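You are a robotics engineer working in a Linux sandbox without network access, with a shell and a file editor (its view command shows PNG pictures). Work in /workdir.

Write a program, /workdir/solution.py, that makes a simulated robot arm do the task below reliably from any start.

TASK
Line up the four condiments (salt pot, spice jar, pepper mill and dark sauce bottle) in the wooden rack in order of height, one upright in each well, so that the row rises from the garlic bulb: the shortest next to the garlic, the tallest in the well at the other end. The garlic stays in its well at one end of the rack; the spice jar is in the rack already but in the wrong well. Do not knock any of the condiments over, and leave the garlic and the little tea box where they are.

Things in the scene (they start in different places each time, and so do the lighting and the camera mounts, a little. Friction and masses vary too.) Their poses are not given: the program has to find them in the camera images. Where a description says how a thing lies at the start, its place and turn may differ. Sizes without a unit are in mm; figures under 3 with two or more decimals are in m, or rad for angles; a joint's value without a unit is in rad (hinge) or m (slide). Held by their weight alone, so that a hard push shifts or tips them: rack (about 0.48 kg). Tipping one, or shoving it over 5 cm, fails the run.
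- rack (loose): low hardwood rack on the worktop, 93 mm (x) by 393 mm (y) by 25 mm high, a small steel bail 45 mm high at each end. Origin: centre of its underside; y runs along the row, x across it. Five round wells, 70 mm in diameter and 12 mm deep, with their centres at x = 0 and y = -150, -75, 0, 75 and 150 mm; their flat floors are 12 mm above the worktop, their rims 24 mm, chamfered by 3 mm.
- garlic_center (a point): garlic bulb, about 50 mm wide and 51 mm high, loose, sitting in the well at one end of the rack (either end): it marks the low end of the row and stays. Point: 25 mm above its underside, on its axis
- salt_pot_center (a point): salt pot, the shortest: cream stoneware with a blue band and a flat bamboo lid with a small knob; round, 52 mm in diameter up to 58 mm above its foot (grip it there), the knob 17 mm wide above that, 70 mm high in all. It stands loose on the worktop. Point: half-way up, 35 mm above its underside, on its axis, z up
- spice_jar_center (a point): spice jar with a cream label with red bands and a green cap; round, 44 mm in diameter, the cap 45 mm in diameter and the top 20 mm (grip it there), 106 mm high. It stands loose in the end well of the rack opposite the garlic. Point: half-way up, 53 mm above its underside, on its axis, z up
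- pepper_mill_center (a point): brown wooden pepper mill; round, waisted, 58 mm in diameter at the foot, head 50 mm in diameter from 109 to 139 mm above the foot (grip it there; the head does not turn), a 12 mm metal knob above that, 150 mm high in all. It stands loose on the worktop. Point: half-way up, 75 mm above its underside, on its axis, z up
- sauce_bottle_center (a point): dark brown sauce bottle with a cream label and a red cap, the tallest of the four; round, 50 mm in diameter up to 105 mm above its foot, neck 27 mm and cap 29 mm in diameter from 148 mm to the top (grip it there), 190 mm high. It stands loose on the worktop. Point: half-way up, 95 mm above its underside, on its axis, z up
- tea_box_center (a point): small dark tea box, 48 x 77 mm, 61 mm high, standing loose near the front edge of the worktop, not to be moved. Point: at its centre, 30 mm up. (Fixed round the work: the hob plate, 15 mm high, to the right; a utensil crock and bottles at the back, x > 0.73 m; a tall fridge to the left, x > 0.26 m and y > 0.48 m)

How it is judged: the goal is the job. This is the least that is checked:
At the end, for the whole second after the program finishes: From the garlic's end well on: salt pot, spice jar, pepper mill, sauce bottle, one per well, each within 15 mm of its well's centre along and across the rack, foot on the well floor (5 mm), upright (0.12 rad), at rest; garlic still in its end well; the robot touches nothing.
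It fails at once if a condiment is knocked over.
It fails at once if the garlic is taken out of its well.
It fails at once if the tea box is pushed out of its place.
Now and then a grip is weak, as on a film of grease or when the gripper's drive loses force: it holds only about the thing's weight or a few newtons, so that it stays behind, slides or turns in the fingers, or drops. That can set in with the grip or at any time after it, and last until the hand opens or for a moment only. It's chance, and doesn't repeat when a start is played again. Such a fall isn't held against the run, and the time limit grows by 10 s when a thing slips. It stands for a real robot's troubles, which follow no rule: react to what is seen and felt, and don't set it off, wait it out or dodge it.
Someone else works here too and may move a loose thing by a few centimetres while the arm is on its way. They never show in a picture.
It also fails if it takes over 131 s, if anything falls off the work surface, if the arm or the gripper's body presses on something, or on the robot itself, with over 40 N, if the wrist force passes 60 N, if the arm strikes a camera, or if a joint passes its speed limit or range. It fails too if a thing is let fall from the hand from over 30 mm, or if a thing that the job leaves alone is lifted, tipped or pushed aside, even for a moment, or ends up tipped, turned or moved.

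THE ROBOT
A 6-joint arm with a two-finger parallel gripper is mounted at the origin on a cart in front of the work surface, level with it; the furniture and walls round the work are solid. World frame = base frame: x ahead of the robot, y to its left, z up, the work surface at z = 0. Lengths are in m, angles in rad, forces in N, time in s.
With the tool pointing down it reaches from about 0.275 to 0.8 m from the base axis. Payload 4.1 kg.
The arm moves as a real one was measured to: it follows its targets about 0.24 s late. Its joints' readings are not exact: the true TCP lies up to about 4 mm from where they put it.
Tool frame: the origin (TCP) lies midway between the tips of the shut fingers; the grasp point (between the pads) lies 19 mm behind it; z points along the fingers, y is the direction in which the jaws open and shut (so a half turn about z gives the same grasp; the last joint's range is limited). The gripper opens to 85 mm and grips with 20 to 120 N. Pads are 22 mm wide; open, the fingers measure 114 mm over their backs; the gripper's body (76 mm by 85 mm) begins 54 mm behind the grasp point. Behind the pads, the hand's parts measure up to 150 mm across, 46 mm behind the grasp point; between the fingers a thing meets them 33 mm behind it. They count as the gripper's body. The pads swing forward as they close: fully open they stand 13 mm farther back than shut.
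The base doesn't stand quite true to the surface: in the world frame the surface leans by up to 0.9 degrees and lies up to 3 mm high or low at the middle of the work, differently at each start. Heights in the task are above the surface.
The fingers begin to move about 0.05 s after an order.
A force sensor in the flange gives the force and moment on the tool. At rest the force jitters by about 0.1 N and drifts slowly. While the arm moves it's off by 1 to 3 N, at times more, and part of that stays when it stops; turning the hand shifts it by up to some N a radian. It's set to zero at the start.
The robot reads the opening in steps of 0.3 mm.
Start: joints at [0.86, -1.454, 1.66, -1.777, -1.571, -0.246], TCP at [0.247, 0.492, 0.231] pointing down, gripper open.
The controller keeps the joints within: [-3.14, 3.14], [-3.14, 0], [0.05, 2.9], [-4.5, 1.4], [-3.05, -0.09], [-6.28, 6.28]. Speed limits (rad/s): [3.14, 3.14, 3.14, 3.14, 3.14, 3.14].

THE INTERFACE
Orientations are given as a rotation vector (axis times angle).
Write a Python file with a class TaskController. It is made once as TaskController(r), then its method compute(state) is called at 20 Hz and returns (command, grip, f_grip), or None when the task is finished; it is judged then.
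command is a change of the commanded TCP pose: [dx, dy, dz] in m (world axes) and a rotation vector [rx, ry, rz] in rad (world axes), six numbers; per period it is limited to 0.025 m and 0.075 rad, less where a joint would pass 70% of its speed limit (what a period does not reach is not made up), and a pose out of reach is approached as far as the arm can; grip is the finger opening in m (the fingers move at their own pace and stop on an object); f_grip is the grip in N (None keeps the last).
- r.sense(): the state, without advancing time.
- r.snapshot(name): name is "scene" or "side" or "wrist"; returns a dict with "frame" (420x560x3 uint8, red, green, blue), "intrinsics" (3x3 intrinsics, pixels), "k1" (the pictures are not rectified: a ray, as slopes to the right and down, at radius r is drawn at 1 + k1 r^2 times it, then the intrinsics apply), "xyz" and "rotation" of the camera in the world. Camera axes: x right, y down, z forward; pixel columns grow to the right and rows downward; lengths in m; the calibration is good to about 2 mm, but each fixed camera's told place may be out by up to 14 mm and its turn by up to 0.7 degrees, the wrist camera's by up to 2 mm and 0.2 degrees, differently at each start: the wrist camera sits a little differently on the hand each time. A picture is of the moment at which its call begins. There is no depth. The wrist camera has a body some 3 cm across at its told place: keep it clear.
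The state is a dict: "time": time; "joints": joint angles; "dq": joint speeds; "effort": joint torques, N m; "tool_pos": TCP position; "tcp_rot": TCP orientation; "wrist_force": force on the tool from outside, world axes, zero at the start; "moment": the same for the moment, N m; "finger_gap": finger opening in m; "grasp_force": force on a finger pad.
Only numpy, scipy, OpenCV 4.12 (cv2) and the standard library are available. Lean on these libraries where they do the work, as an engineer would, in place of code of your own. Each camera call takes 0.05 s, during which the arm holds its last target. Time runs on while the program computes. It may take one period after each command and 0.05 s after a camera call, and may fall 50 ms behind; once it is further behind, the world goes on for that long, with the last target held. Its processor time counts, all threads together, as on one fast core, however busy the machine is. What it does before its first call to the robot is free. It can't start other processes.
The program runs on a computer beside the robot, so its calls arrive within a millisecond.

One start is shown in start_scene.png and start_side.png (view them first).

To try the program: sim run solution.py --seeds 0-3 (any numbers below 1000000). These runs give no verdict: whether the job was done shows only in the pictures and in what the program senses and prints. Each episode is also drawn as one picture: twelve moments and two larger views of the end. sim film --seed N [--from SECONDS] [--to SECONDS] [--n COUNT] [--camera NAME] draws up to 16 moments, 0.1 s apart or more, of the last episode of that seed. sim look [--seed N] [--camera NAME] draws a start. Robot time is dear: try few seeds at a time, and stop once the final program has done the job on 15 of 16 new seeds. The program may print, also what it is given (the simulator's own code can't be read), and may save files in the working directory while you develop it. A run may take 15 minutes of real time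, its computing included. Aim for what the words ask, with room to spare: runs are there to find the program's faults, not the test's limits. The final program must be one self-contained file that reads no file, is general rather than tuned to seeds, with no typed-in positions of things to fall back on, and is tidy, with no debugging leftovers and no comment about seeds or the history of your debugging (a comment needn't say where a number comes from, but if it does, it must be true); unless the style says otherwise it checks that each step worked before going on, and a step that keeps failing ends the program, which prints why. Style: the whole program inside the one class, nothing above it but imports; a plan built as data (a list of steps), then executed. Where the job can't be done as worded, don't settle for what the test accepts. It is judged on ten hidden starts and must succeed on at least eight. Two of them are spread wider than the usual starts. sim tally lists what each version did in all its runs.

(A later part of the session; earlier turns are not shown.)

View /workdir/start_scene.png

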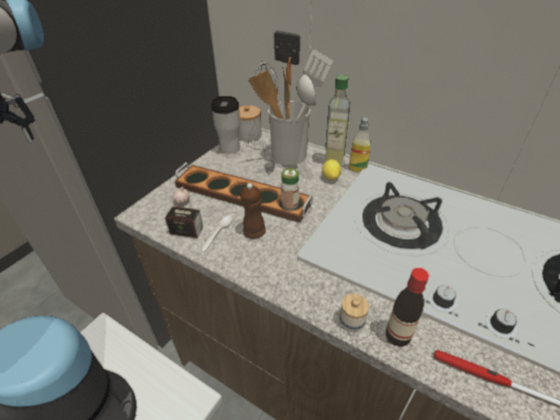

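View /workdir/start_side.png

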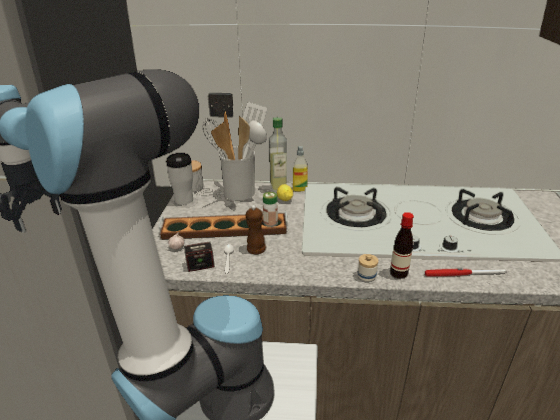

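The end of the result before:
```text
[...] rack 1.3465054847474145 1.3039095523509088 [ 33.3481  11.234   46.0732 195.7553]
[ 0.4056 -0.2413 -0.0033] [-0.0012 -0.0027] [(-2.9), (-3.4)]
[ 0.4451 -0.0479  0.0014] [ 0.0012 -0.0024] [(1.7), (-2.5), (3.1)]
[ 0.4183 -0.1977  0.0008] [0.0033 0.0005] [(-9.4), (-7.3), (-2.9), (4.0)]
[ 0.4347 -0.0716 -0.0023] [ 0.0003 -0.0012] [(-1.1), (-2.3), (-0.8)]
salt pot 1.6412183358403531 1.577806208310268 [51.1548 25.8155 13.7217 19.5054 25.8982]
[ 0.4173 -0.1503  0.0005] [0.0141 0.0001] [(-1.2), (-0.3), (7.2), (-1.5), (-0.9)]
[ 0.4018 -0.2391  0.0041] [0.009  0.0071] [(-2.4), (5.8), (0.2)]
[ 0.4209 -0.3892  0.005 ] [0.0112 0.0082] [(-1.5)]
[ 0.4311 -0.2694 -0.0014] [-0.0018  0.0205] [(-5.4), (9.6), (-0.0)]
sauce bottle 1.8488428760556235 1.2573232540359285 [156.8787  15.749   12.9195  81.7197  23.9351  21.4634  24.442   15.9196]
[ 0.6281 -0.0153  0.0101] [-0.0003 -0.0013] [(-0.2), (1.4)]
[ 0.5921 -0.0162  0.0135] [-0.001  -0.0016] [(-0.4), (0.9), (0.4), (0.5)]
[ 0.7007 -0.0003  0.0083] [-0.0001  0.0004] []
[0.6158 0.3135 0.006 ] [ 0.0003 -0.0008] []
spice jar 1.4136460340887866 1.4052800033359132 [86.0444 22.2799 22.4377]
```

```bash
cd /workdir; cat > solution.py <<'E'
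import itertools
from types import SimpleNamespace

import cv2
import numpy as np
from scipy.optimize import least_squares


class TaskController:
    """Lines up four condiments in a rack by height, working from the wrist camera.

    Things are found by fitting their known shapes to colour edges. A hand place is
    (x, y, z, yaw, pitch), with the tool pointing down at pitch 0. The motions are
    generators that yield one command per control period.
    """

    class StepFailed(Exception):
        """A step's check did not pass; the message says why."""

    PERIOD = 0.05
    ATTEMPTS = 4
    OPEN = 0.085
    GRIP_FORCE = 40.0
    TRAVEL_Z = 0.24
    CARRY_HEIGHTS = (0.033, 0.072, 0.13, 0.215)
    WORKTOP = ((0.34, 0.74), (-0.54, 0.40))
    SURVEY = [(0.54, 0.22, 0.33), (0.56, 0.06, 0.33), (0.47, -0.14, 0.33), (0.45, -0.34, 0.33)]
    WELLS = np.array([[0.0, y, 0.012] for y in (-0.15, -0.075, 0.0, 0.075, 0.15)])

    # Colour classes: spans of hue (degrees), saturation, and brightness relative to the worktop.
    COLOURS = {
        "red": ((-20, 10), (0.5, 2), (0.15, 9)),
        "green": ((62, 165), (0.35, 2), (0.13, 9)),
        "tan": ((30, 46), (0.22, 0.58), (0.4, 9)),
        "blue": ((195, 245), (0.2, 2), (0.12, 9)),
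        "brown": ((10, 32), (0.3, 2), (0.08, 0.75)),
        "wood": ((10, 36), (0.28, 2), (0.12, 9)),
        "felt": ((60, 220), (-1, 2), (-1, 0.55)),
        "dark": ((-99, 399), (-1, 2), (-1, 0.3)),
        "pale": ((-99, 399), (-1, 0.25), (0.35, 9)),
    }

    # Shortest first. grip: TCP height above the foot. bulk: (radius, top) of cylinders that enclose it.
    # parts, top down: (colour, colour around it if known, profile of (height, radius) in mm).
    CONDIMENTS = {
        "salt pot": dict(height=0.070, width=0.052, grip=0.028, bulk=[(0.026, 0.070)], parts=[
            ("tan", None, [(51.5, 25.8), (58, 25.8)]),
            ("blue", None, [(14, 26), (19.5, 26)])]),
        "spice jar": dict(height=0.106, width=0.045, grip=0.075, bulk=[(0.0225, 0.106)], parts=[
            ("green", None, [(86, 22.4), (106, 22.4)])]),
        "pepper mill": dict(height=0.150, width=0.050, grip=0.106, bulk=[(0.029, 0.04), (0.025, 0.150)], parts=[
            ("pale", "brown", [(139.8, 4.2), (141.7, 5.5), (144, 6), (146.3, 5.5), (148.2, 4.2), (150, 1)]),
            ("brown", None, [(103, 23.6), (118, 24.5), (124, 24.2), (130, 21.5), (136, 16.5)]),
            ("brown", None, [(1, 28.8), (10, 28.3), (30, 26.5)])]),
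        "sauce bottle": dict(height=0.190, width=0.029, grip=0.150, bulk=[(0.025, 0.135), (0.016, 0.190)], parts=[
            ("red", None, [(157, 15.7), (190, 13.2)]),
            ("dark", None, [(82, 24.3), (105, 24.3), (120, 21.5)]),
            ("dark", None, [(1, 24.5), (16, 24.5)])]),
    }

    # How far a fit may stray from its starting pose: x, y, z in m and turns about them in rad.
    FIRST_SIGHT = (0.02, 0.02, 0.006, 0.008, 0.008, 0.1)
    ON_SURFACE = (0.02, 0.02, 0.0005, 0.003, 0.003, 0.05)
    FREE = (0.01, 0.01, 0.01, 0.1, 0.1, 0.1)

    def __init__(self, r):
        cv2.setNumThreads(1)
        self.robot = r
        self.state = r.sense()
        tool = self._tool_pose()
        self.hand = np.r_[tool[:3, 3], np.arctan2(tool[1, 0], tool[0, 0]), 0.0]
        self.commanded = tool
        self.opening = self.OPEN
        self.held = None
        self.row = None
        self._build_models()
        self.program = self._execute()

    def compute(self, state):
        self.state = state
        return next(self.program, None)

    # ---- The plan ----

    def _execute(self):
        plan = [("survey",), ("schedule",)]
        actions = {"survey": self._survey, "schedule": lambda: self._schedule(plan),
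                   "shelve": self._shelve, "inspect": self._inspect}
        for action, *arguments in plan:
            label = " ".join(map(str, [action, *arguments]))
            for attempt in range(1, self.ATTEMPTS + 1):
                try:
                    yield from actions[action](*arguments) or ()
                    break
                except self.StepFailed as failure:
                    print(f"{self.state['time']:.1f} s: {label}, attempt {attempt}: {failure}")
                    yield from self._make_safe()
            else:
                print(f"Stopped: '{label}' keeps failing.")
                return
        print("The condiments stand in the rack in order of height.")

    def _schedule(self, plan):
        """Append the moves: the jar first, to free its well, then the rest, nearest to the rack first."""
        names = list(self.CONDIMENTS)
        order = sorted(names, key=lambda name: (name != "spice jar", -self.things[name].pose[1, 3]))
        plan += [("shelve", name, names.index(name) + 1) for name in order] + [("inspect",)]

    def _survey(self):
        """Look over the worktop and find the rack, the tea box, the condiments and the garlic's end."""
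        if self.hand[1] > 0.4:
            yield from self._move([(0.25, 0.36, 0.29, 1.3, 0), (*self.SURVEY[0], np.pi / 2, 0)], speed=0.4)
        views = []
        for place in self.SURVEY:
            yield from self._move([(*place, np.pi / 2, 0)], speed=0.4, tolerance=0.004)
            views.append(self._look())
        searches = [(self.rack, ((0.48, 0.74), (-0.03, 0.3)), 0.01, np.arange(-0.7, 0.71, 0.05)),
                    (self.tea_box, ((0.37, 0.6), (0.1, 0.4)), 0.008, np.arange(0, np.pi, 0.26))]
        searches += [(thing, self.WORKTOP, 0.007, [0]) for thing in self.things.values()]
        for thing, area, step, yaws in searches:
            turns = [self._pose((0, 0, 0), (0, 0, yaw))[:3, :3] for yaw in yaws]
            fit = self._find(thing, views, self._grid(area, step, 0.0), turns, self.FIRST_SIGHT)
            if not fit.good:
                raise self.StepFailed(f"the {thing.name} is not to be seen")
            thing.pose = fit.pose
        jar_end = self._in_rack(self.things["spice jar"])[1]
        self.row = self.WELLS if jar_end > 0 else self.WELLS[::-1]
        self.garlic_in_well = self._garlic_seen(views)
        if not self.garlic_in_well:
            print("The garlic is not in its well. It is left alone; the row rises towards the jar's first well.")

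    def _shelve(self, name, well):
        thing = self.things[name]
        yield from self._pick(thing, well)
        yield from self._carry(thing, well)
        yield from self._set_down(thing, well)

    def _inspect(self):
        """Check the whole row from above."""
        views = []
        for well in (1.5, 4):
            spot = self._apply(self.rack.pose, self.row[0] + well * (self.row[1] - self.row[0]))
            yield from self._travel((*spot[:2], 0.32, self._rack_yaw(), 0))
            views.append(self._look())
        self._update(views)
        for well, thing in enumerate(self.things.values(), start=1):
            if not self._seated(thing, well, views):
                yield from self._shelve(thing.name, well)
                raise self.StepFailed(f"the {thing.name} had to be put right")

    def _make_safe(self):
        yield from self._release()
        yield from self._move([self._shifted(z=max(self.TRAVEL_Z - self.hand[2], 0))])

    # ---- Picking, carrying and setting down ----

    def _pick(self, thing, well):
        """Come down on the thing in stages, looking again at each, and grip it."""
        yaw = self._rack_yaw()
        for _ in range(4):
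            yaw = self._grasp_yaw(thing, yaw)
            aim = thing.pose[:3, 3].copy()
            yield from self._travel((*aim[:2], self.TRAVEL_Z, yaw, 0))
            views = [self._look()]
            self._update(views, thing)
            if np.linalg.norm(thing.pose[:3, 3] - aim) < 0.015 and self._grasp_yaw(thing, yaw) == yaw:
                break
        else:
            raise self.StepFailed("it does not stay put")
        for height in (min(thing.height + 0.015, self.TRAVEL_Z), thing.grip):
            aim = thing.pose[:3, 3].copy()
            yield from self._move([(*aim[:2], aim[2] + height, yaw, 0)], speed=0.2, guard=15)
            self._update([self._look()], thing)
            if np.linalg.norm(thing.pose[:3, 3] - aim) > 0.01:
                raise self.StepFailed("it moved")
        if np.linalg.norm(thing.pose[:2, 3] - self.hand[:2]) > 0.002:
            yield from self._move([(*thing.pose[:2, 3], *self.hand[2:])])
        yield from self._fingers(0.0)
        if abs(self.state["finger_gap"] - thing.width) > 0.006:
            raise self.StepFailed(f"the fingers closed to {self.state['finger_gap'] * 1000:.0f} mm")
        self.held = thing
        view = self._look()
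        start = thing.pose.copy()
        start[:3, 3] -= view.tool[:3, 1] * (view.tool[:3, 1] @ (start[:3, 3] - view.tool[:3, 3]))
        self.in_hand = np.linalg.inv(view.tool) @ self._fit(thing, [view], start, self.ON_SURFACE).pose
        self.held_gap = self.state["finger_gap"]

    def _carry(self, thing, well):
        """Lift, and follow a clear route to above the well, looking at the rack again on the way."""
        for stop_short in (0.09, 0.0):
            route = self._route(well)
            remaining = np.linalg.norm(route[:, :2] - route[-1, :2], axis=1)
            if stop_short and remaining[0] < stop_short + 0.03:
                continue
            if abs(route[0, 2] - self.hand[2]) > 0.004:
                yield from self._move(route[:1], speed=0.12, tolerance=0.003, watch=True)
            yield from self._move(route[remaining >= stop_short], speed=0.17, watch=True)
            self._update([self._look()], self.rack)

    def _set_down(self, thing, well):
        """Lower the thing into the well until it is felt to stand, let go and check it."""
        goal = self._hand_for(self._well(well))
        yield from self._move([(*goal[:2], *self.hand[2:])], watch=True)
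        yield from self._move([goal + [0, 0, 0.017, 0, 0]], speed=0.1, guard=8, watch=True)
        self._update([self._look()], self.rack)
        goal = self._hand_for(self._well(well))
        yield from self._move([goal + [0, 0, 0.006, 0, 0]], speed=0.04, guard=8)
        touched = yield from self._touch_down(0.014)
        if not touched or self.hand[2] > goal[2] + 0.006:
            raise self.StepFailed("it did not meet the well's floor")
        thing.pose = self._tool_pose() @ self.in_hand
        yield from self._release()
        yield from self._move([self._shifted(z=thing.height - thing.grip + 0.025)], speed=0.2, tolerance=0.004)
        if not self._seated(thing, well, [self._look()]):
            raise self.StepFailed("it is not seated in its well")

    def _touch_down(self, depth):
        """Creep down until the wrist feels support; says whether it did."""
        unloaded = self.state["wrist_force"][2]
        floor = self.hand[2] - depth
        while self.hand[2] > floor:
            yield self._command(self._shifted(z=-0.012 * self.PERIOD))
            if self.state["wrist_force"][2] - unloaded > 4:
                yield from self._halt()
                return True
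        return False

    def _release(self):
        self.held = None
        yield from self._fingers(self.OPEN)

    def _watch_grip(self):
        view = self._look()
        fit = self._fit(self.held, [view], view.tool @ self.in_hand, self.FREE, reaches=(10, 4))

    def _well(self, well):
        return self._apply(self.rack.pose, self.row[well])

    def _in_rack(self, thing):
        return self._apply(np.linalg.inv(self.rack.pose), thing.pose[:3, 3])

    def _rack_yaw(self):
        """The yaw that opens the jaws across the row, with the camera on the garlic's side."""
        along = self._well(0) - self._well(4)
        return np.arctan2(along[1], along[0])

    def _hand_for(self, foot):
        """The hand place, turned to suit the rack, that puts the held thing's foot at a point."""
        hand = np.array([0, 0, 0, self._rack_yaw(), 0])
        hand[:3] = foot - (self._hand_pose(hand) @ self.in_hand)[:3, 3]
        return hand

    def _seated(self, thing, well, views):
        fit = self._fit(thing, views, thing.pose, (0.02, 0.02, 0.003, 0.05, 0.05, 0.1))
        miss = fit.pose[:3, 3] - self._well(well)
        return fit.good and np.linalg.norm(miss[:2]) < 0.012 and abs(miss[2]) < 0.008 and fit.pose[2, 2] > np.cos(0.1)

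    # ---- Clearance ----

    def _obstacles(self, without):
        """Everything else on the worktop as upright cylinders: rows of (x, y, radius, top)."""
        bulks = [(self.rack, (0, y), 0.048, 0.012) for y in np.linspace(-0.16, 0.16, 9)]
        bulks += [(self.rack, (x, y), 0.015, 0.045) for x in (-0.02, 0.02) for y in (-0.198, 0.198)]
        bulks += [(self.rack, self.row[0, :2], 0.028, 0.063)]
        bulks += [(self.tea_box, (0, y), 0.036, 0.061) for y in (-0.017, 0.017)]
        bulks += [(thing, (0, 0), *bulk) for thing in self.things.values() if thing is not without for bulk in thing.bulk]
        rows = []
        for thing, (x, y), radius, top in bulks:
            x, y, z = self._apply(thing.pose, np.array([x, y, 0]))
            rows.append((x, y, radius, z + top))
        return np.array(rows)

    def _clearance(self, places, thing, gap):
        """Least distance from the downward hand, and what it holds, to anything but the thing."""
        # Upright cylinders in the tool frame: (x, y, radius, height of the underside above the TCP).
        shape = [(0, 0, 0.042, 0.073), (0.067, 0.016, 0.024, 0.12), (0.04, 0.008, 0.028, 0.13)]
        for side in (-1, 1):
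            shape += [(0, side * (gap / 2 + 0.005), 0.013, 0.0), (0, side * (gap / 2 + 0.012), 0.021, 0.04)]
        if self.held:
            foot = self.in_hand[:3, 3]
            shape.append((foot[0], foot[1], thing.bulk[0][0], -foot[2]))
        x, y, z, yaw = places[..., :4].reshape(-1, 4).T
        obstacles = self._obstacles(thing)
        least = np.full(len(x), 1.0)
        for dx, dy, radius, underside in shape:
            near = obstacles[obstacles[:, 3] > z.min() + underside - 0.015]
            px, py = x + dx * np.cos(yaw) + dy * np.sin(yaw), y + dx * np.sin(yaw) - dy * np.cos(yaw)
            for ox, oy, obstacle_radius, top in near:
                beside = np.sqrt((px - ox) ** 2 + (py - oy) ** 2) - radius - obstacle_radius
                least = np.minimum(least, np.maximum(beside, 2 * (z + underside - top)))
        return least.reshape(places.shape[:-1])

    def _grasp_yaw(self, thing, preferred):
        """The yaw nearest to the preferred one that leaves the open hand room round the thing."""
        yaws = preferred + np.arange(-18, 19) * np.pi / 18
        yaws = yaws[np.abs(yaws) < 3.6]
        places = np.array([(*thing.pose[:2, 3], thing.pose[2, 3] + thing.grip, yaw, 0) for yaw in yaws])
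        room = self._clearance(places, thing, self.OPEN)
        best = np.argmax(np.minimum(room, 0.018) - 0.004 * np.abs(yaws - preferred))
        if room[best] < 0.002:
            raise self.StepFailed("there is no room for the hand")
        return yaws[best]

    def _route(self, well):
        """The lowest, then shortest and roomiest, Bezier curve for the held thing from here to above the well."""
        t = np.linspace(0, 1, 25)[:, None]
        start, goal = self.hand, self._hand_for(self._well(well))
        firsts = start[:2] + np.vstack([self._ring(r, 0, 8)[:, :2] for r in (0.06, 0.16)] + [(goal - start)[:2] / 3])
        seconds = goal[:2] + np.vstack([self._ring(r, 0, 12)[:, :2] for r in (0.09, 0.2)] + [(start - goal)[:2] / 3])
        curves = ((1 - t) ** 3 * start[:2] + 3 * t * (1 - t) ** 2 * firsts[:, None, None]
                  + 3 * t ** 2 * (1 - t) * seconds[:, None] + t ** 3 * goal[:2]).reshape(-1, len(t), 2)
        over_worktop = (curves[..., 0].min(axis=1) > min(start[0], 0.41) - 0.003) & (curves[..., 0].max(axis=1) < max(start[0], goal[0]) + 0.01)
        curves = curves[over_worktop]
        length = np.linalg.norm(np.diff(curves, axis=1), axis=2).sum(axis=1)
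        routes = np.zeros((len(curves), len(t), 5))
        routes[..., :2] = curves
        routes[..., 3] = np.interp(t[:, 0], (0.05, 0.6), (start[3], goal[3]))
        for height in self.CARRY_HEIGHTS:
            if height < 0.06 and not self.garlic_in_well:
                continue
            routes[..., 2] = goal[2] - self.WELLS[0, 2] + height + 0.002
            room = self._clearance(routes, self.held, self.held.width)
            wanted = min(0.012, room[0, 0] - 0.003, room[0, -1] - 0.003)
            cost = length + 10 * np.maximum(0.03 - room, 0).mean(axis=1) + 5 * np.maximum(0.02 - room.min(axis=1), 0)
            cost[room.min(axis=1) < max(wanted, 0.002)] = np.inf
            if np.isfinite(cost.min()):
                return routes[cost.argmin()]
        raise self.StepFailed("there is no clear route to the well")

    # ---- Motion ----

    def _hand_pose(self, hand):
        return self._pose(hand[:3], (0, 0, hand[3])) @ self._pose((0, 0, 0), (np.pi, 0, 0)) @ self._pose((0, 0, 0), (0, hand[4], 0))

    def _tool_pose(self):
        return self._pose(self.state["tool_pos"], self.state["tcp_rot"])

    def _shifted(self, z):
        return self.hand + [0, 0, z, 0, 0]

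    def _command(self, hand):
        """The command that takes the commanded pose towards a hand place, within one period's limits."""
        self.hand = np.array(hand, float)
        target = self._hand_pose(self.hand)
        shift = target[:3, 3] - self.commanded[:3, 3]
        turn = cv2.Rodrigues(target[:3, :3] @ self.commanded[:3, :3].T)[0].ravel()
        step = np.r_[shift, turn] / max(1, np.linalg.norm(shift) / 0.0245, np.linalg.norm(turn) / 0.073)
        self.commanded = self._pose(self.commanded[:3, 3] + step[:3], step[3:]) @ self._pose((0, 0, 0), cv2.Rodrigues(self.commanded[:3, :3])[0].ravel())
        return step, self.opening, self.GRIP_FORCE

    def _move(self, places, speed=0.3, tolerance=0.001, guard=30, watch=False):
        """Follow hand places smoothly and settle; stops if the wrist force changes by more than the guard."""
        path = np.vstack([self.hand, places])
        legs = np.diff(path, axis=0)
        turn_rate = 0.5 if watch else 1.2
        arc = np.r_[0, np.cumsum(np.maximum(np.linalg.norm(legs[:, :3], axis=1) / speed,
                                            np.linalg.norm(legs[:, 3:], axis=1) / turn_rate) + 1e-9)]
        tick = self.PERIOD * (2 if watch else 1)
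        ramp = min(0.45, max(np.sqrt(arc[-1] * 0.45), 0.2))
        cruise = np.ones(int(np.ceil(max(arc[-1], ramp) / tick)))
        rate = np.r_[np.convolve(cruise, np.ones(round(ramp / tick))), 0]
        # Leading the target by part of the arm's lag shortens the settling.
        progress = np.minimum((np.cumsum(rate) + rate * 0.1 / tick) / rate.sum(), 1.0) * arc[-1]
        force = self.state["wrist_force"]
        for count, at in enumerate(np.r_[progress, np.full(30, arc[-1])]):
            yield self._command([np.interp(at, arc, column) for column in path.T])
            if np.linalg.norm(self.state["wrist_force"] - force) > guard:
                yield from self._halt()
                raise self.StepFailed("the hand met something")
            if watch:
                self._watch_grip()
            settled = np.linalg.norm(self.state["tool_pos"] - path[-1, :3]) < tolerance and np.abs(self.state["dq"]).max() < 30 * tolerance
            if count >= len(progress) - 1 and settled:
                return
        self.commanded = self._tool_pose()
        yield from self._halt()
        raise self.StepFailed("the arm did not get to its target")

    def _travel(self, place):
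        """Move the empty hand, going up to the travel height first."""
        if self.hand[2] < self.TRAVEL_Z - 0.001:
            yield from self._move([self._shifted(z=self.TRAVEL_Z - self.hand[2])], speed=0.35, tolerance=0.03)
        yield from self._move([place], speed=0.38, tolerance=0.002)

    def _halt(self):
        """Pull the target back to where the arm is."""
        place = np.r_[self.state["tool_pos"], self.hand[3:]]
        for _ in range(4):
            yield self._command(place)

    def _fingers(self, opening):
        """Open or close, and wait for the fingers to stop."""
        self.opening = opening
        gaps = []
        while len(gaps) < 40 and (len(gaps) < 6 or np.ptp(gaps[-3:]) > 0.0004):
            yield self._command(self.hand)
            gaps.append(self.state["finger_gap"])

    # ---- Seeing ----

    def _build_models(self):
        """Give each thing convex parts to fit, and probe points (colour, weight, points) to search with."""
        self.things = {}
        for name, spec in self.CONDIMENTS.items():
            parts, probes = [], []
            for colour, around, profile in spec["parts"]:
                profile = np.array(profile) / 1000
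                parts.append((colour, around, np.vstack([self._ring(r, z) for z, r in profile])))
                z, r = profile[len(profile) // 2]
                if z > 0.05:
                    probes += [(colour, 1, self._ring(0.8 * r, z, 8)),
                               (around or colour, 1 if around else -1, self._ring(r + 0.009, z, 8))]
            self.things[name] = SimpleNamespace(**{**spec, "parts": parts}, name=name, probes=probes, pose=None)
        self.rack = SimpleNamespace(
            name="rack", pose=None,
            parts=[("wood", None, self._box((-0.046, 0.046), (-0.196, 0.196), (0, 0.025)))]
            + [("felt", "wood", well + self._ring(0.0335, 0)) for well in self.WELLS],
            probes=[("wood", 1, self._box((-0.041, 0.041), np.linspace(-0.185, 0.185, 7), (0.024,))),
                    ("felt", 1, np.vstack([well + self._ring(0.028, 0.004, 3) for well in self.WELLS])),
                    ("wood", -1, self._box((-0.04, 0.04), (-0.22, 0.22), (0.02,)))])
        self.tea_box = SimpleNamespace(
            name="tea box", pose=None,
            parts=[("dark", None, self._box((-0.024, 0.024), (-0.0385, 0.0385), (0.061,)))],
            probes=[("dark", 1, self._box((-0.015, 0.015), (-0.032, 0, 0.032), (0.061,))),
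                    ("dark", -1, self._ring(1, 0.061, 10) * (0.045, 0.058, 1))])

    @staticmethod
    def _ring(radius, z, count=36):
        angle = np.linspace(0, 2 * np.pi, count, endpoint=False)
        return np.column_stack([radius * np.cos(angle), radius * np.sin(angle), np.full(count, z)])

    @staticmethod
    def _box(*coordinates):
        return np.array(list(itertools.product(*coordinates)), float)

    def _grid(self, area, step, z):
        return self._box(np.arange(*area[0], step), np.arange(*area[1], step), (z,))

    @staticmethod
    def _pose(position, rotvec):
        pose = np.eye(4)
        pose[:3, :3], pose[:3, 3] = cv2.Rodrigues(np.array(rotvec, float))[0], position
        return pose

    @staticmethod
    def _apply(pose, points):
        return points @ pose[:3, :3].T + pose[:3, 3]

    @staticmethod
    def _sample(image, pixels):
        return cv2.remap(image, pixels.astype(np.float32), None, cv2.INTER_LINEAR)

    def _project(self, view, points):
        local = self._apply(view.to_camera, points)
        slope = local[..., :2] / np.maximum(local[..., 2:], 0.01)
        radius2 = np.minimum(slope[..., :1] ** 2 + slope[..., 1:] ** 2, 2.0)
        return slope * (1 + view.k1 * radius2) * np.diag(view.intrinsics)[:2] + view.intrinsics[:2, 2]

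    def _blank(self, view, mask, points):
        """Mark what the convex hull of some world points covers as hidden."""
        hull = cv2.convexHull(self._project(view, points).astype(np.int32))
        cv2.fillConvexPoly(mask, hull, 0)
        cv2.polylines(mask, [hull], True, 0, 3)

    def _look(self):
        """Take a wrist picture, balance it on the grey worktop, class its colours and mask the hand."""
        self.state = self.robot.sense()
        shot = self.robot.snapshot("wrist")
        rgb = cv2.GaussianBlur(shot["frame"].astype(np.float32), (0, 0), 0.8)
        sample = rgb[::6, ::6].reshape(-1, 3)
        black = 0.8 * float(np.percentile(sample, 1))
        level = sample.mean(axis=1)
        grey = np.median(sample[(np.ptp(sample, axis=1) < 0.3 * level) & (level > np.percentile(level, 60))], axis=0)
        rgb = cv2.transform(np.maximum(rgb - black, 0), np.diag(1 / (grey - black)))
        hsv = cv2.cvtColor(rgb, cv2.COLOR_RGB2HSV)
        hsv[..., 0] -= 360 * (hsv[..., 0] > 320)
        view = SimpleNamespace(
            rgb=rgb, intrinsics=shot["intrinsics"], k1=shot["k1"], eye=np.array(shot["xyz"]), tool=self._tool_pose(),
            to_camera=np.linalg.inv(self._pose(shot["xyz"], shot["rotation"])), clear=np.full(rgb.shape[:2], 255, np.uint8),
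            colour={name: cv2.inRange(hsv, *zip(*spans)) for name, spans in self.COLOURS.items()})
        view.clear[-24:] = 0
        half = self.state["finger_gap"] / 2
        tip = -0.013 * (half / 0.0425) ** 2
        for side in (-1, 1):
            pad = self._box((-0.011, 0.011), (side * (half - 0.002), side * (half + 0.011)), (tip - 0.04, tip))
            links = np.vstack([self._box((-0.017, 0.017), (side * half, side * (half + 0.026)), (tip - 0.04,)),
                               self._box((-0.017, 0.017), (side * 0.016, side * 0.07), (-0.078,))])
            for points in (pad, links):
                self._blank(view, view.clear, self._apply(view.tool, points))
        return view

    def _unhidden(self, view, thing):
        """The view's clear area, less the condiments that stand in front of the thing."""
        clear = view.clear.copy()
        for other in self.things.values():
            pose = view.tool @ self.in_hand if other is self.held else other.pose
            if other is thing or pose is None or thing is self.held:
                continue
            if thing.name in self.things and thing.pose is not None and other is not self.held:
                if np.linalg.norm(pose[:2, 3] - view.eye[:2]) > np.linalg.norm(thing.pose[:2, 3] - view.eye[:2]):
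                    continue
            for radius, top in other.bulk:
                self._blank(view, clear, self._apply(pose, np.vstack([self._ring(radius, z, 12) for z in (0, top)])))
        return clear

    def _outline(self, view, pose, colour, points):
        """Points along a convex part's outline in the picture, with their pixels and outward normals."""
        if colour == "felt":
            # The near side of a well's floor is hidden, so there the outline is the rim's.
            outward = (points - points.mean(axis=0)) @ pose[:3, :3].T
            near = ((view.eye - self._apply(pose, points)) * outward).sum(axis=1) > 0
            points = points + np.outer(near, [0, 0, 0.009])
        pixels = self._project(view, self._apply(pose, points))
        hull = cv2.convexHull(pixels.astype(np.float32), returnPoints=False).ravel()
        hull = np.append(hull, hull[0])
        arc = np.r_[0, np.cumsum(np.linalg.norm(np.diff(pixels[hull], axis=0), axis=1))]
        at = np.linspace(0, arc[-1], int(np.clip(arc[-1] / 5, 16, 120)), endpoint=False)
        points = np.column_stack([np.interp(at, arc, column) for column in points[hull].T])
        pixels = self._project(view, self._apply(pose, points))
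        tangents = np.roll(pixels, -1, axis=0) - np.roll(pixels, 1, axis=0)
        return points, pixels, tangents[:, ::-1] * [1, -1] / (np.linalg.norm(tangents, axis=1, keepdims=True) + 1e-9)

    def _edges(self, view, clear, thing, pose, reach):
        """Match the visible outline to colour edges: rows of (point, pixel found, normal, offset or NaN)."""
        clear = clear.copy()
        steps = np.arange(-reach - 3, reach + 4)
        rows = [np.empty((0, 8))]
        for colour, around, shape in thing.parts:
            points, pixels, normals = self._outline(view, pose, colour, shape)
            lines = pixels[:, None] + normals[:, None] * steps[:, None]
            visible = self._sample(clear, lines) > 250
            seen = visible[:, reach:reach + 7].all(axis=1)
            if thing is not self.rack and around is None:
                self._blank(view, clear, self._apply(pose, shape))
            if not seen.any():
                continue
            points, pixels, normals, lines, visible = (a[seen] for a in (points, pixels, normals, lines, visible))
            inside = self._sample(view.colour[colour], lines) / 255
            outside = visible * (self._sample(view.colour[around], lines) / 255 if around else 1 - inside)
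            match = (inside[:, :-6] + inside[:, 1:-5]) * (outside[:, 5:-1] + outside[:, 6:]) / 4
            rgb = np.sqrt(self._sample(view.rgb, lines))
            slope = np.linalg.norm(rgb[:, 2:] - rgb[:, :-2], axis=2)
            best = np.argmax(match * slope[:, 2:-2] * (1 - 0.4 * np.abs(steps[3:-3]) / reach), axis=1)
            index = np.arange(len(best))
            before, peak, after = (slope[index, best + k] for k in (1, 2, 3))
            offset = best - reach + np.clip((after - before) / np.maximum(4 * peak - 2 * before - 2 * after, 1e-6), -1, 1)
            offset[match[index, best] < 0.4] = np.nan
            rows.append(np.column_stack([points, pixels + normals * offset[:, None], normals, offset]))
        return np.vstack(rows)

    def _fit(self, thing, views, start, spread, reaches=(10, 5, 3)):
        """Refine a pose on the outline's edges, and say how much of the outline bears it out."""
        masks = [self._unhidden(view, thing) for view in views]
        pivot = self._apply(start, thing.parts[0][2].mean(axis=0))

        def posed(x):
            change = self._pose((0, 0, 0), x[3:] * spread[3:])
            change[:3, 3] = pivot + x[:3] * spread[:3] - change[:3, :3] @ pivot
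            return change @ start

        def edges(x, reach):
            return [self._edges(view, mask, thing, posed(x), reach) for view, mask in zip(views, masks)]

        def residuals(x, found, reach):
            pose = posed(x)
            misses = np.concatenate([((self._project(view, self._apply(pose, e[:, :3])) - e[:, 3:5]) * e[:, 5:7]).sum(axis=1)
                                     for view, e in zip(views, found)])
            return np.r_[0.5 * misses / (1 + (4 * misses / reach) ** 2) ** 0.3, x]

        x = np.zeros(6)
        for reach in reaches:
            found = [e[np.isfinite(e[:, 7])] for e in edges(x, reach)]
            x = least_squares(residuals, x, args=(found, reach), method="lm", max_nfev=40, ftol=1e-3).x
        offsets = np.vstack(edges(x, 4))[:, 7]
        count = int((np.abs(offsets) < 2.5).sum())
        share = count / max(len(offsets), 1)
        return SimpleNamespace(pose=posed(x), visible=len(offsets), count=count, share=share, good=count >= 18 and share > 0.4)

    def _find(self, thing, views, positions, turns, spread):
        """Score poses by the colours at the thing's probe points, fit the best few and return the best fit."""
        scores = np.zeros((len(turns), len(positions)))
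        for k, turn in enumerate(turns):
            for colour, weight, points in thing.probes:
                hits = seen = 0
                for view in views:
                    pixels = self._project(view, positions[:, None] + points @ turn.T)
                    clear = self._sample(view.clear, pixels) / 255
                    hits += (clear * self._sample(view.colour[colour], pixels)).sum(axis=1) / 255
                    seen += clear.sum(axis=1)
                scores[k] += weight * hits / (seen + 0.3 * len(points))
        fits = []
        for _ in range(3):
            k, i = np.unravel_index(scores.argmax(), scores.shape)
            pose = np.eye(4)
            pose[:3, :3], pose[:3, 3] = turns[k], positions[i]
            fits.append(self._fit(thing, views, pose, spread))
            scores[:, np.linalg.norm(positions - positions[i], axis=1) < 0.03] = -np.inf
        return max(fits, key=lambda fit: fit.count * fit.share)

    def _update(self, views, needed=None):
        """Refit whatever is in view, searching nearby for what has moved; the needed thing must be seen."""
        for thing in (*self.things.values(), self.rack, self.tea_box):
            if thing is self.held:
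                continue
            fit = self._fit(thing, views, thing.pose, self.ON_SURFACE)
            if fit.share < 0.5 and (fit.visible > 40 or thing is needed):
                x, y, z = thing.pose[:3, 3]
                yaws = [0] if thing.name in self.things else np.arange(-0.2, 0.21, 0.05)
                turns = [self._pose((0, 0, 0), (0, 0, yaw))[:3, :3] @ thing.pose[:3, :3] for yaw in yaws]
                nearby = self._grid(((x - 0.06, x + 0.061), (y - 0.06, y + 0.061)), 0.004, z)
                fit = max(fit, self._find(thing, views, nearby, turns, self.ON_SURFACE), key=lambda f: f.count * f.share)
            if fit.good and (thing is needed or fit.count > 35):
                thing.pose = fit.pose
            elif thing is needed:
                raise self.StepFailed(f"the {thing.name} is not where it was")

    def _garlic_seen(self, views):
        bulb = self._apply(self.rack.pose, self.row[0] + self._ring(0.012, 0.03, 12))[None]
        clear = pale = 0
        for view in views:
            pixels = self._project(view, bulb)
            visible = self._sample(view.clear, pixels) > 250
            clear += visible.sum()
            pale += (visible & (self._sample(view.colour["pale"] & ~view.colour["felt"], pixels) > 127)).sum()
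        return pale > 0.4 * clear
E
cat > dev/wrap.py <<'E'

import pickle, time as _time, os as _os
_Base=TaskController
class _R:
    def __init__(s,r,o): s.r=r; s.o=o
    def sense(s): return s.r.sense()
    def snapshot(s,n):
        d=s.r.snapshot(n); s.o.shots.append(dict(shot=d,state=s.o.state,held=s.o.held and s.o.held.name,fits=[])); return d
class TaskController(_Base):
    def __init__(s,r):
        s.shots=[];s.ticks=[];s.depth=0;s.lines=[]
        super().__init__(_R(r,s)); s.tag='%d'%(_time.time()*1000%1e9); print('log',s.tag)
    def say(s,*a): s.lines.append('%.2f '%s.state['time']+' '.join(map(str,a)))
    def dump(s):
        with open('/workdir/dev/logs/%s.pkl'%s.tag,'wb') as f: pickle.dump(dict(shots=s.shots,ticks=s.ticks,lines=s.lines),f)
    def compute(s,st):
        try: c=super().compute(st)
        except Exception:
            s.dump(); raise
        s.ticks.append((st,s.hand.copy(),s.held and s.held.name))
        if c is None or (st['time']>130 and not hasattr(s,'dumped')): s.dumped=1; s.dump()
        return c
    def _fit(s,thing,views,start,spread,**k):
        f=super()._fit(thing,views,start,spread,**k)
        if f.visible>10:
            s.shots[-1]['fits'].append((thing.name,f.pose,f.share,f.count))
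            T=np.linalg.inv(views[0].tool)@f.pose
            s.say('#%d'%(len(s.shots)-1),'HELD' if thing is s.held else 'fit',thing.name,((T if thing is s.held else f.pose)[:3,3]*1e3).round(1),(T if thing is s.held else f.pose)[:2,2].round(3),'d',((f.pose-start)[:3,3]*1e3).round(1),'%.2f %d'%(f.share,f.count),
               *(['gap %.1f gf %.1f'%(s.state['finger_gap']*1e3,s.state['grasp_force']),s.state['wrist_force'].round(1),(s.state['tool_pos']*1e3).round()] if thing is s.held else []))
        return f
    def _route(s,*a):
        r=super()._route(*a); s.say('ROUTE',r[[0,6,12,18,24],:4].round(3).tolist(),'room',s._clearance(r,s.held,s.held.width).min().round(3)); return r
    def _touch_down(s,*a):
        z=s.hand[2]; r=yield from super()._touch_down(*a); s.say('TOUCH',r,'after %.1f'%((z-s.hand[2])*1e3),s.state['wrist_force'].round(1)); print('  %.1f touch'%s.state['time'],s.held.name,r,'after %.1f'%((z-s.hand[2])*1e3)); return r
    def _seated(s,thing,well,views):
        r=super()._seated(thing,well,views); p=s.shots[-1]['fits'][-1] if s.shots[-1]['fits'] else None
        if p: print('  %.1f seated'%s.state['time'],thing.name,r,((p[1][:3,3]-s._well(well))*1e3).round(1),p[1][:2,2].round(2),'%.2f %d'%p[2:])
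        return r
E
mkdir -p dev/logs; cat > dev/go.sh <<'E'
cd /workdir; cat solution.py dev/wrap.py > dev/logged.py; sim run dev/logged.py --seeds $1
E
cat > dev/show.py <<'E'
import sys,pickle,cv2,numpy as np
sys.path.insert(0,'/workdir')
from solution import TaskController
def load(tag): return pickle.load(open(f'/workdir/dev/logs/{tag}.pkl','rb'))
class R:
    def __init__(s,x): s.x=x
    def sense(s): return s.x['state']
    def snapshot(s,n): return s.x['shot']
def view(C,x): C.robot=R(x); return C._look()
if __name__=='__main__':
    L=load(sys.argv[1])
    if len(sys.argv)==2: print('\n'.join(L['lines'])); sys.exit()
    C=TaskController(R(L['shots'][0])); I=[]
    for i in map(int,sys.argv[2:]):
        x=L['shots'][i]; v=view(C,x); im=x['shot']['frame'][...,::-1].copy()
        cv2.drawContours(im,cv2.findContours(v.clear,cv2.RETR_LIST,cv2.CHAIN_APPROX_SIMPLE)[0],-1,(255,80,0),1)
        for n,p,sh,c in x['fits']:
            th=C.rack if n=='rack' else C.tea_box if n=='tea box' else C.things[n]
            for col,ar,s in th.parts:
                for u in C._outline(v,p,col,s)[1]:
                    if abs(u).max()<2000: cv2.circle(im,tuple(int(a) for a in u*4),3,(255,255,0) if sh>.4 else (255,0,255),-1,cv2.LINE_AA,2)
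        cv2.putText(im,'#%d %.1f'%(i,x['state']['time']),(5,20),0,.6,(0,255,255),2); I.append(im)
    while len(I)%3: I.append(I[0]*0)
    cv2.imwrite('/workdir/z.png',cv2.vconcat([cv2.hconcat(I[k:k+3]) for k in range(0,len(I),3)]))
E
bash dev/go.sh 0
```

```text
seed 0: stopped at 11.06 s: the program stopped with an error, or used up its computing time (11.06 s, 0.91 s of it while the program computed)
  peaks (forces smoothed over 0.04 s; joint_speed as a share of its limit): {'wrist_N': 2.84, 'joint_speed': 0.35}
  printed:
    Traceback (most recent call last):
      File "/workdir/dev/logged.py", line 642, in compute
        try: c=super().compute(st)
               ~~~~~~~~~~~~~~~^^^^
      File "/workdir/dev/logged.py", line 81, in compute
        return next(self.program, None)
      File "/workdir/dev/logged.py", line 93, in _execute
        yield from actions[action](*arguments) or ()
      File "/workdir/dev/logged.py", line 134, in _shelve
        yield from self._pick(thing, well)
      File "/workdir/dev/logged.py", line 185, in _pick
        self.in_hand = np.linalg.inv(view.tool) @ self._fit(thing, [view], start, self.ON_SURFACE).pose
                                                  ~~~~~~~~~^^^^^^^^^^^^^^^^^^^^^^^^^^^^^^^^^^^^^^^
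      File "/workdir/dev/logged.py", line 649, in _fit
        f=super()._fit(thing,views,start,spread,**k)
      File "/workdir/dev/logged.py", line 553, in _fit
        masks = [self._unhidden(view, thing) for view in views]
                 ~~~~~~~~~~~~~~^^^^^^^^^^^^^
      File "/workdir/dev/logged.py", line 496, in _unhidden
        pose = view.tool @ self.in_hand if other is self.held else other.pose
                           ^^^^^^^^^^^^
    AttributeError: 'TaskController' object has no attribute 'in_hand'
    log 214634007
seed 0 drawn, picture: /workdir/pics/film_6_0.png
1 run
```

```bash
cd /workdir; python3 - <<'E'
s=open('solution.py').read()
s=s.replace("""        self.held = thing
        view = self._look()
""","""        view = self._look()
""").replace("""        self.held_gap = self.state""","""        self.held = thing
        self.held_gap = self.state""")
open('solution.py','w').write(s)
E
bash dev/go.sh 0
```

```text
seed 0: stopped at 70.35 s: the program stopped with an error, or used up its computing time (70.35 s, 1.0 s of it while the program computed)
  peaks (forces smoothed over 0.04 s; joint_speed as a share of its limit): {'wrist_N': 12.91, 'joint_speed': 0.35}
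  printed:
    Traceback (most recent call last):
      File "/workdir/dev/logged.py", line 646, in compute
        if c is None or (st['time']>130 and not hasattr(s,'dumped')): s.dumped=1; s.dump()
                                                                                  ~~~~~~^^
      File "/workdir/dev/logged.py", line 640, in dump
        with open('/workdir/dev/logs/%s.pkl'%s.tag,'wb') as f: pickle.dump(dict(shots=s.shots,ticks=s.ticks,lines=s.lines),f)
                                                               ~~~~~~~~~~~^^^^^^^^^^^^^^^^^^^^^^^^^^^^^^^^^^^^^^^^^^^^^^^^^^^
    OSError: [Errno 27] File too large
    log 214656353
      16.6 touch spice jar True after 5.5
      17.9 seated spice jar True [-0.6  1.   2.7] [ 0.   -0.01] 1.00 71
    22.4 s: shelve salt pot 1, attempt 1: the salt pot is not where it was
    27.1 s: shelve salt pot 1, attempt 2: the salt pot is not where it was
      39.2 touch salt pot True after 5.7
      40.5 seated salt pot True [ 0.1 -0.3  1.8] [-0. -0.] 0.79 74
      52.4 touch sauce bottle True after 3.4
      53.9 seated sauce bottle True [-0.4 -0.9  2.2] [0. 0.] 0.85 82
      66.2 touch pepper mill True after 2.8
      67.5 seated pepper mill True [0.2 0.3 4.6] [ 0.   -0.02] 0.68 76
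      70.3 seated salt pot True [0.3 0.1 2.2] [-0.   -0.01] 1.00 37
      70.3 seated spice jar True [0.  0.2 0.9] [-0.01 -0.01] 1.00 44
      70.3 seated pepper mill True [-1.1  0.1  3.5] [ 0.02 -0.02] 0.60 79
      70.3 seated sauce bottle True [-0.7 -2.   4. ] [0.01 0.01] 0.84 64
    The condiments stand in the rack in order of height.
seed 0 drawn, picture: /workdir/pics/film_7_0.png
1 run
```

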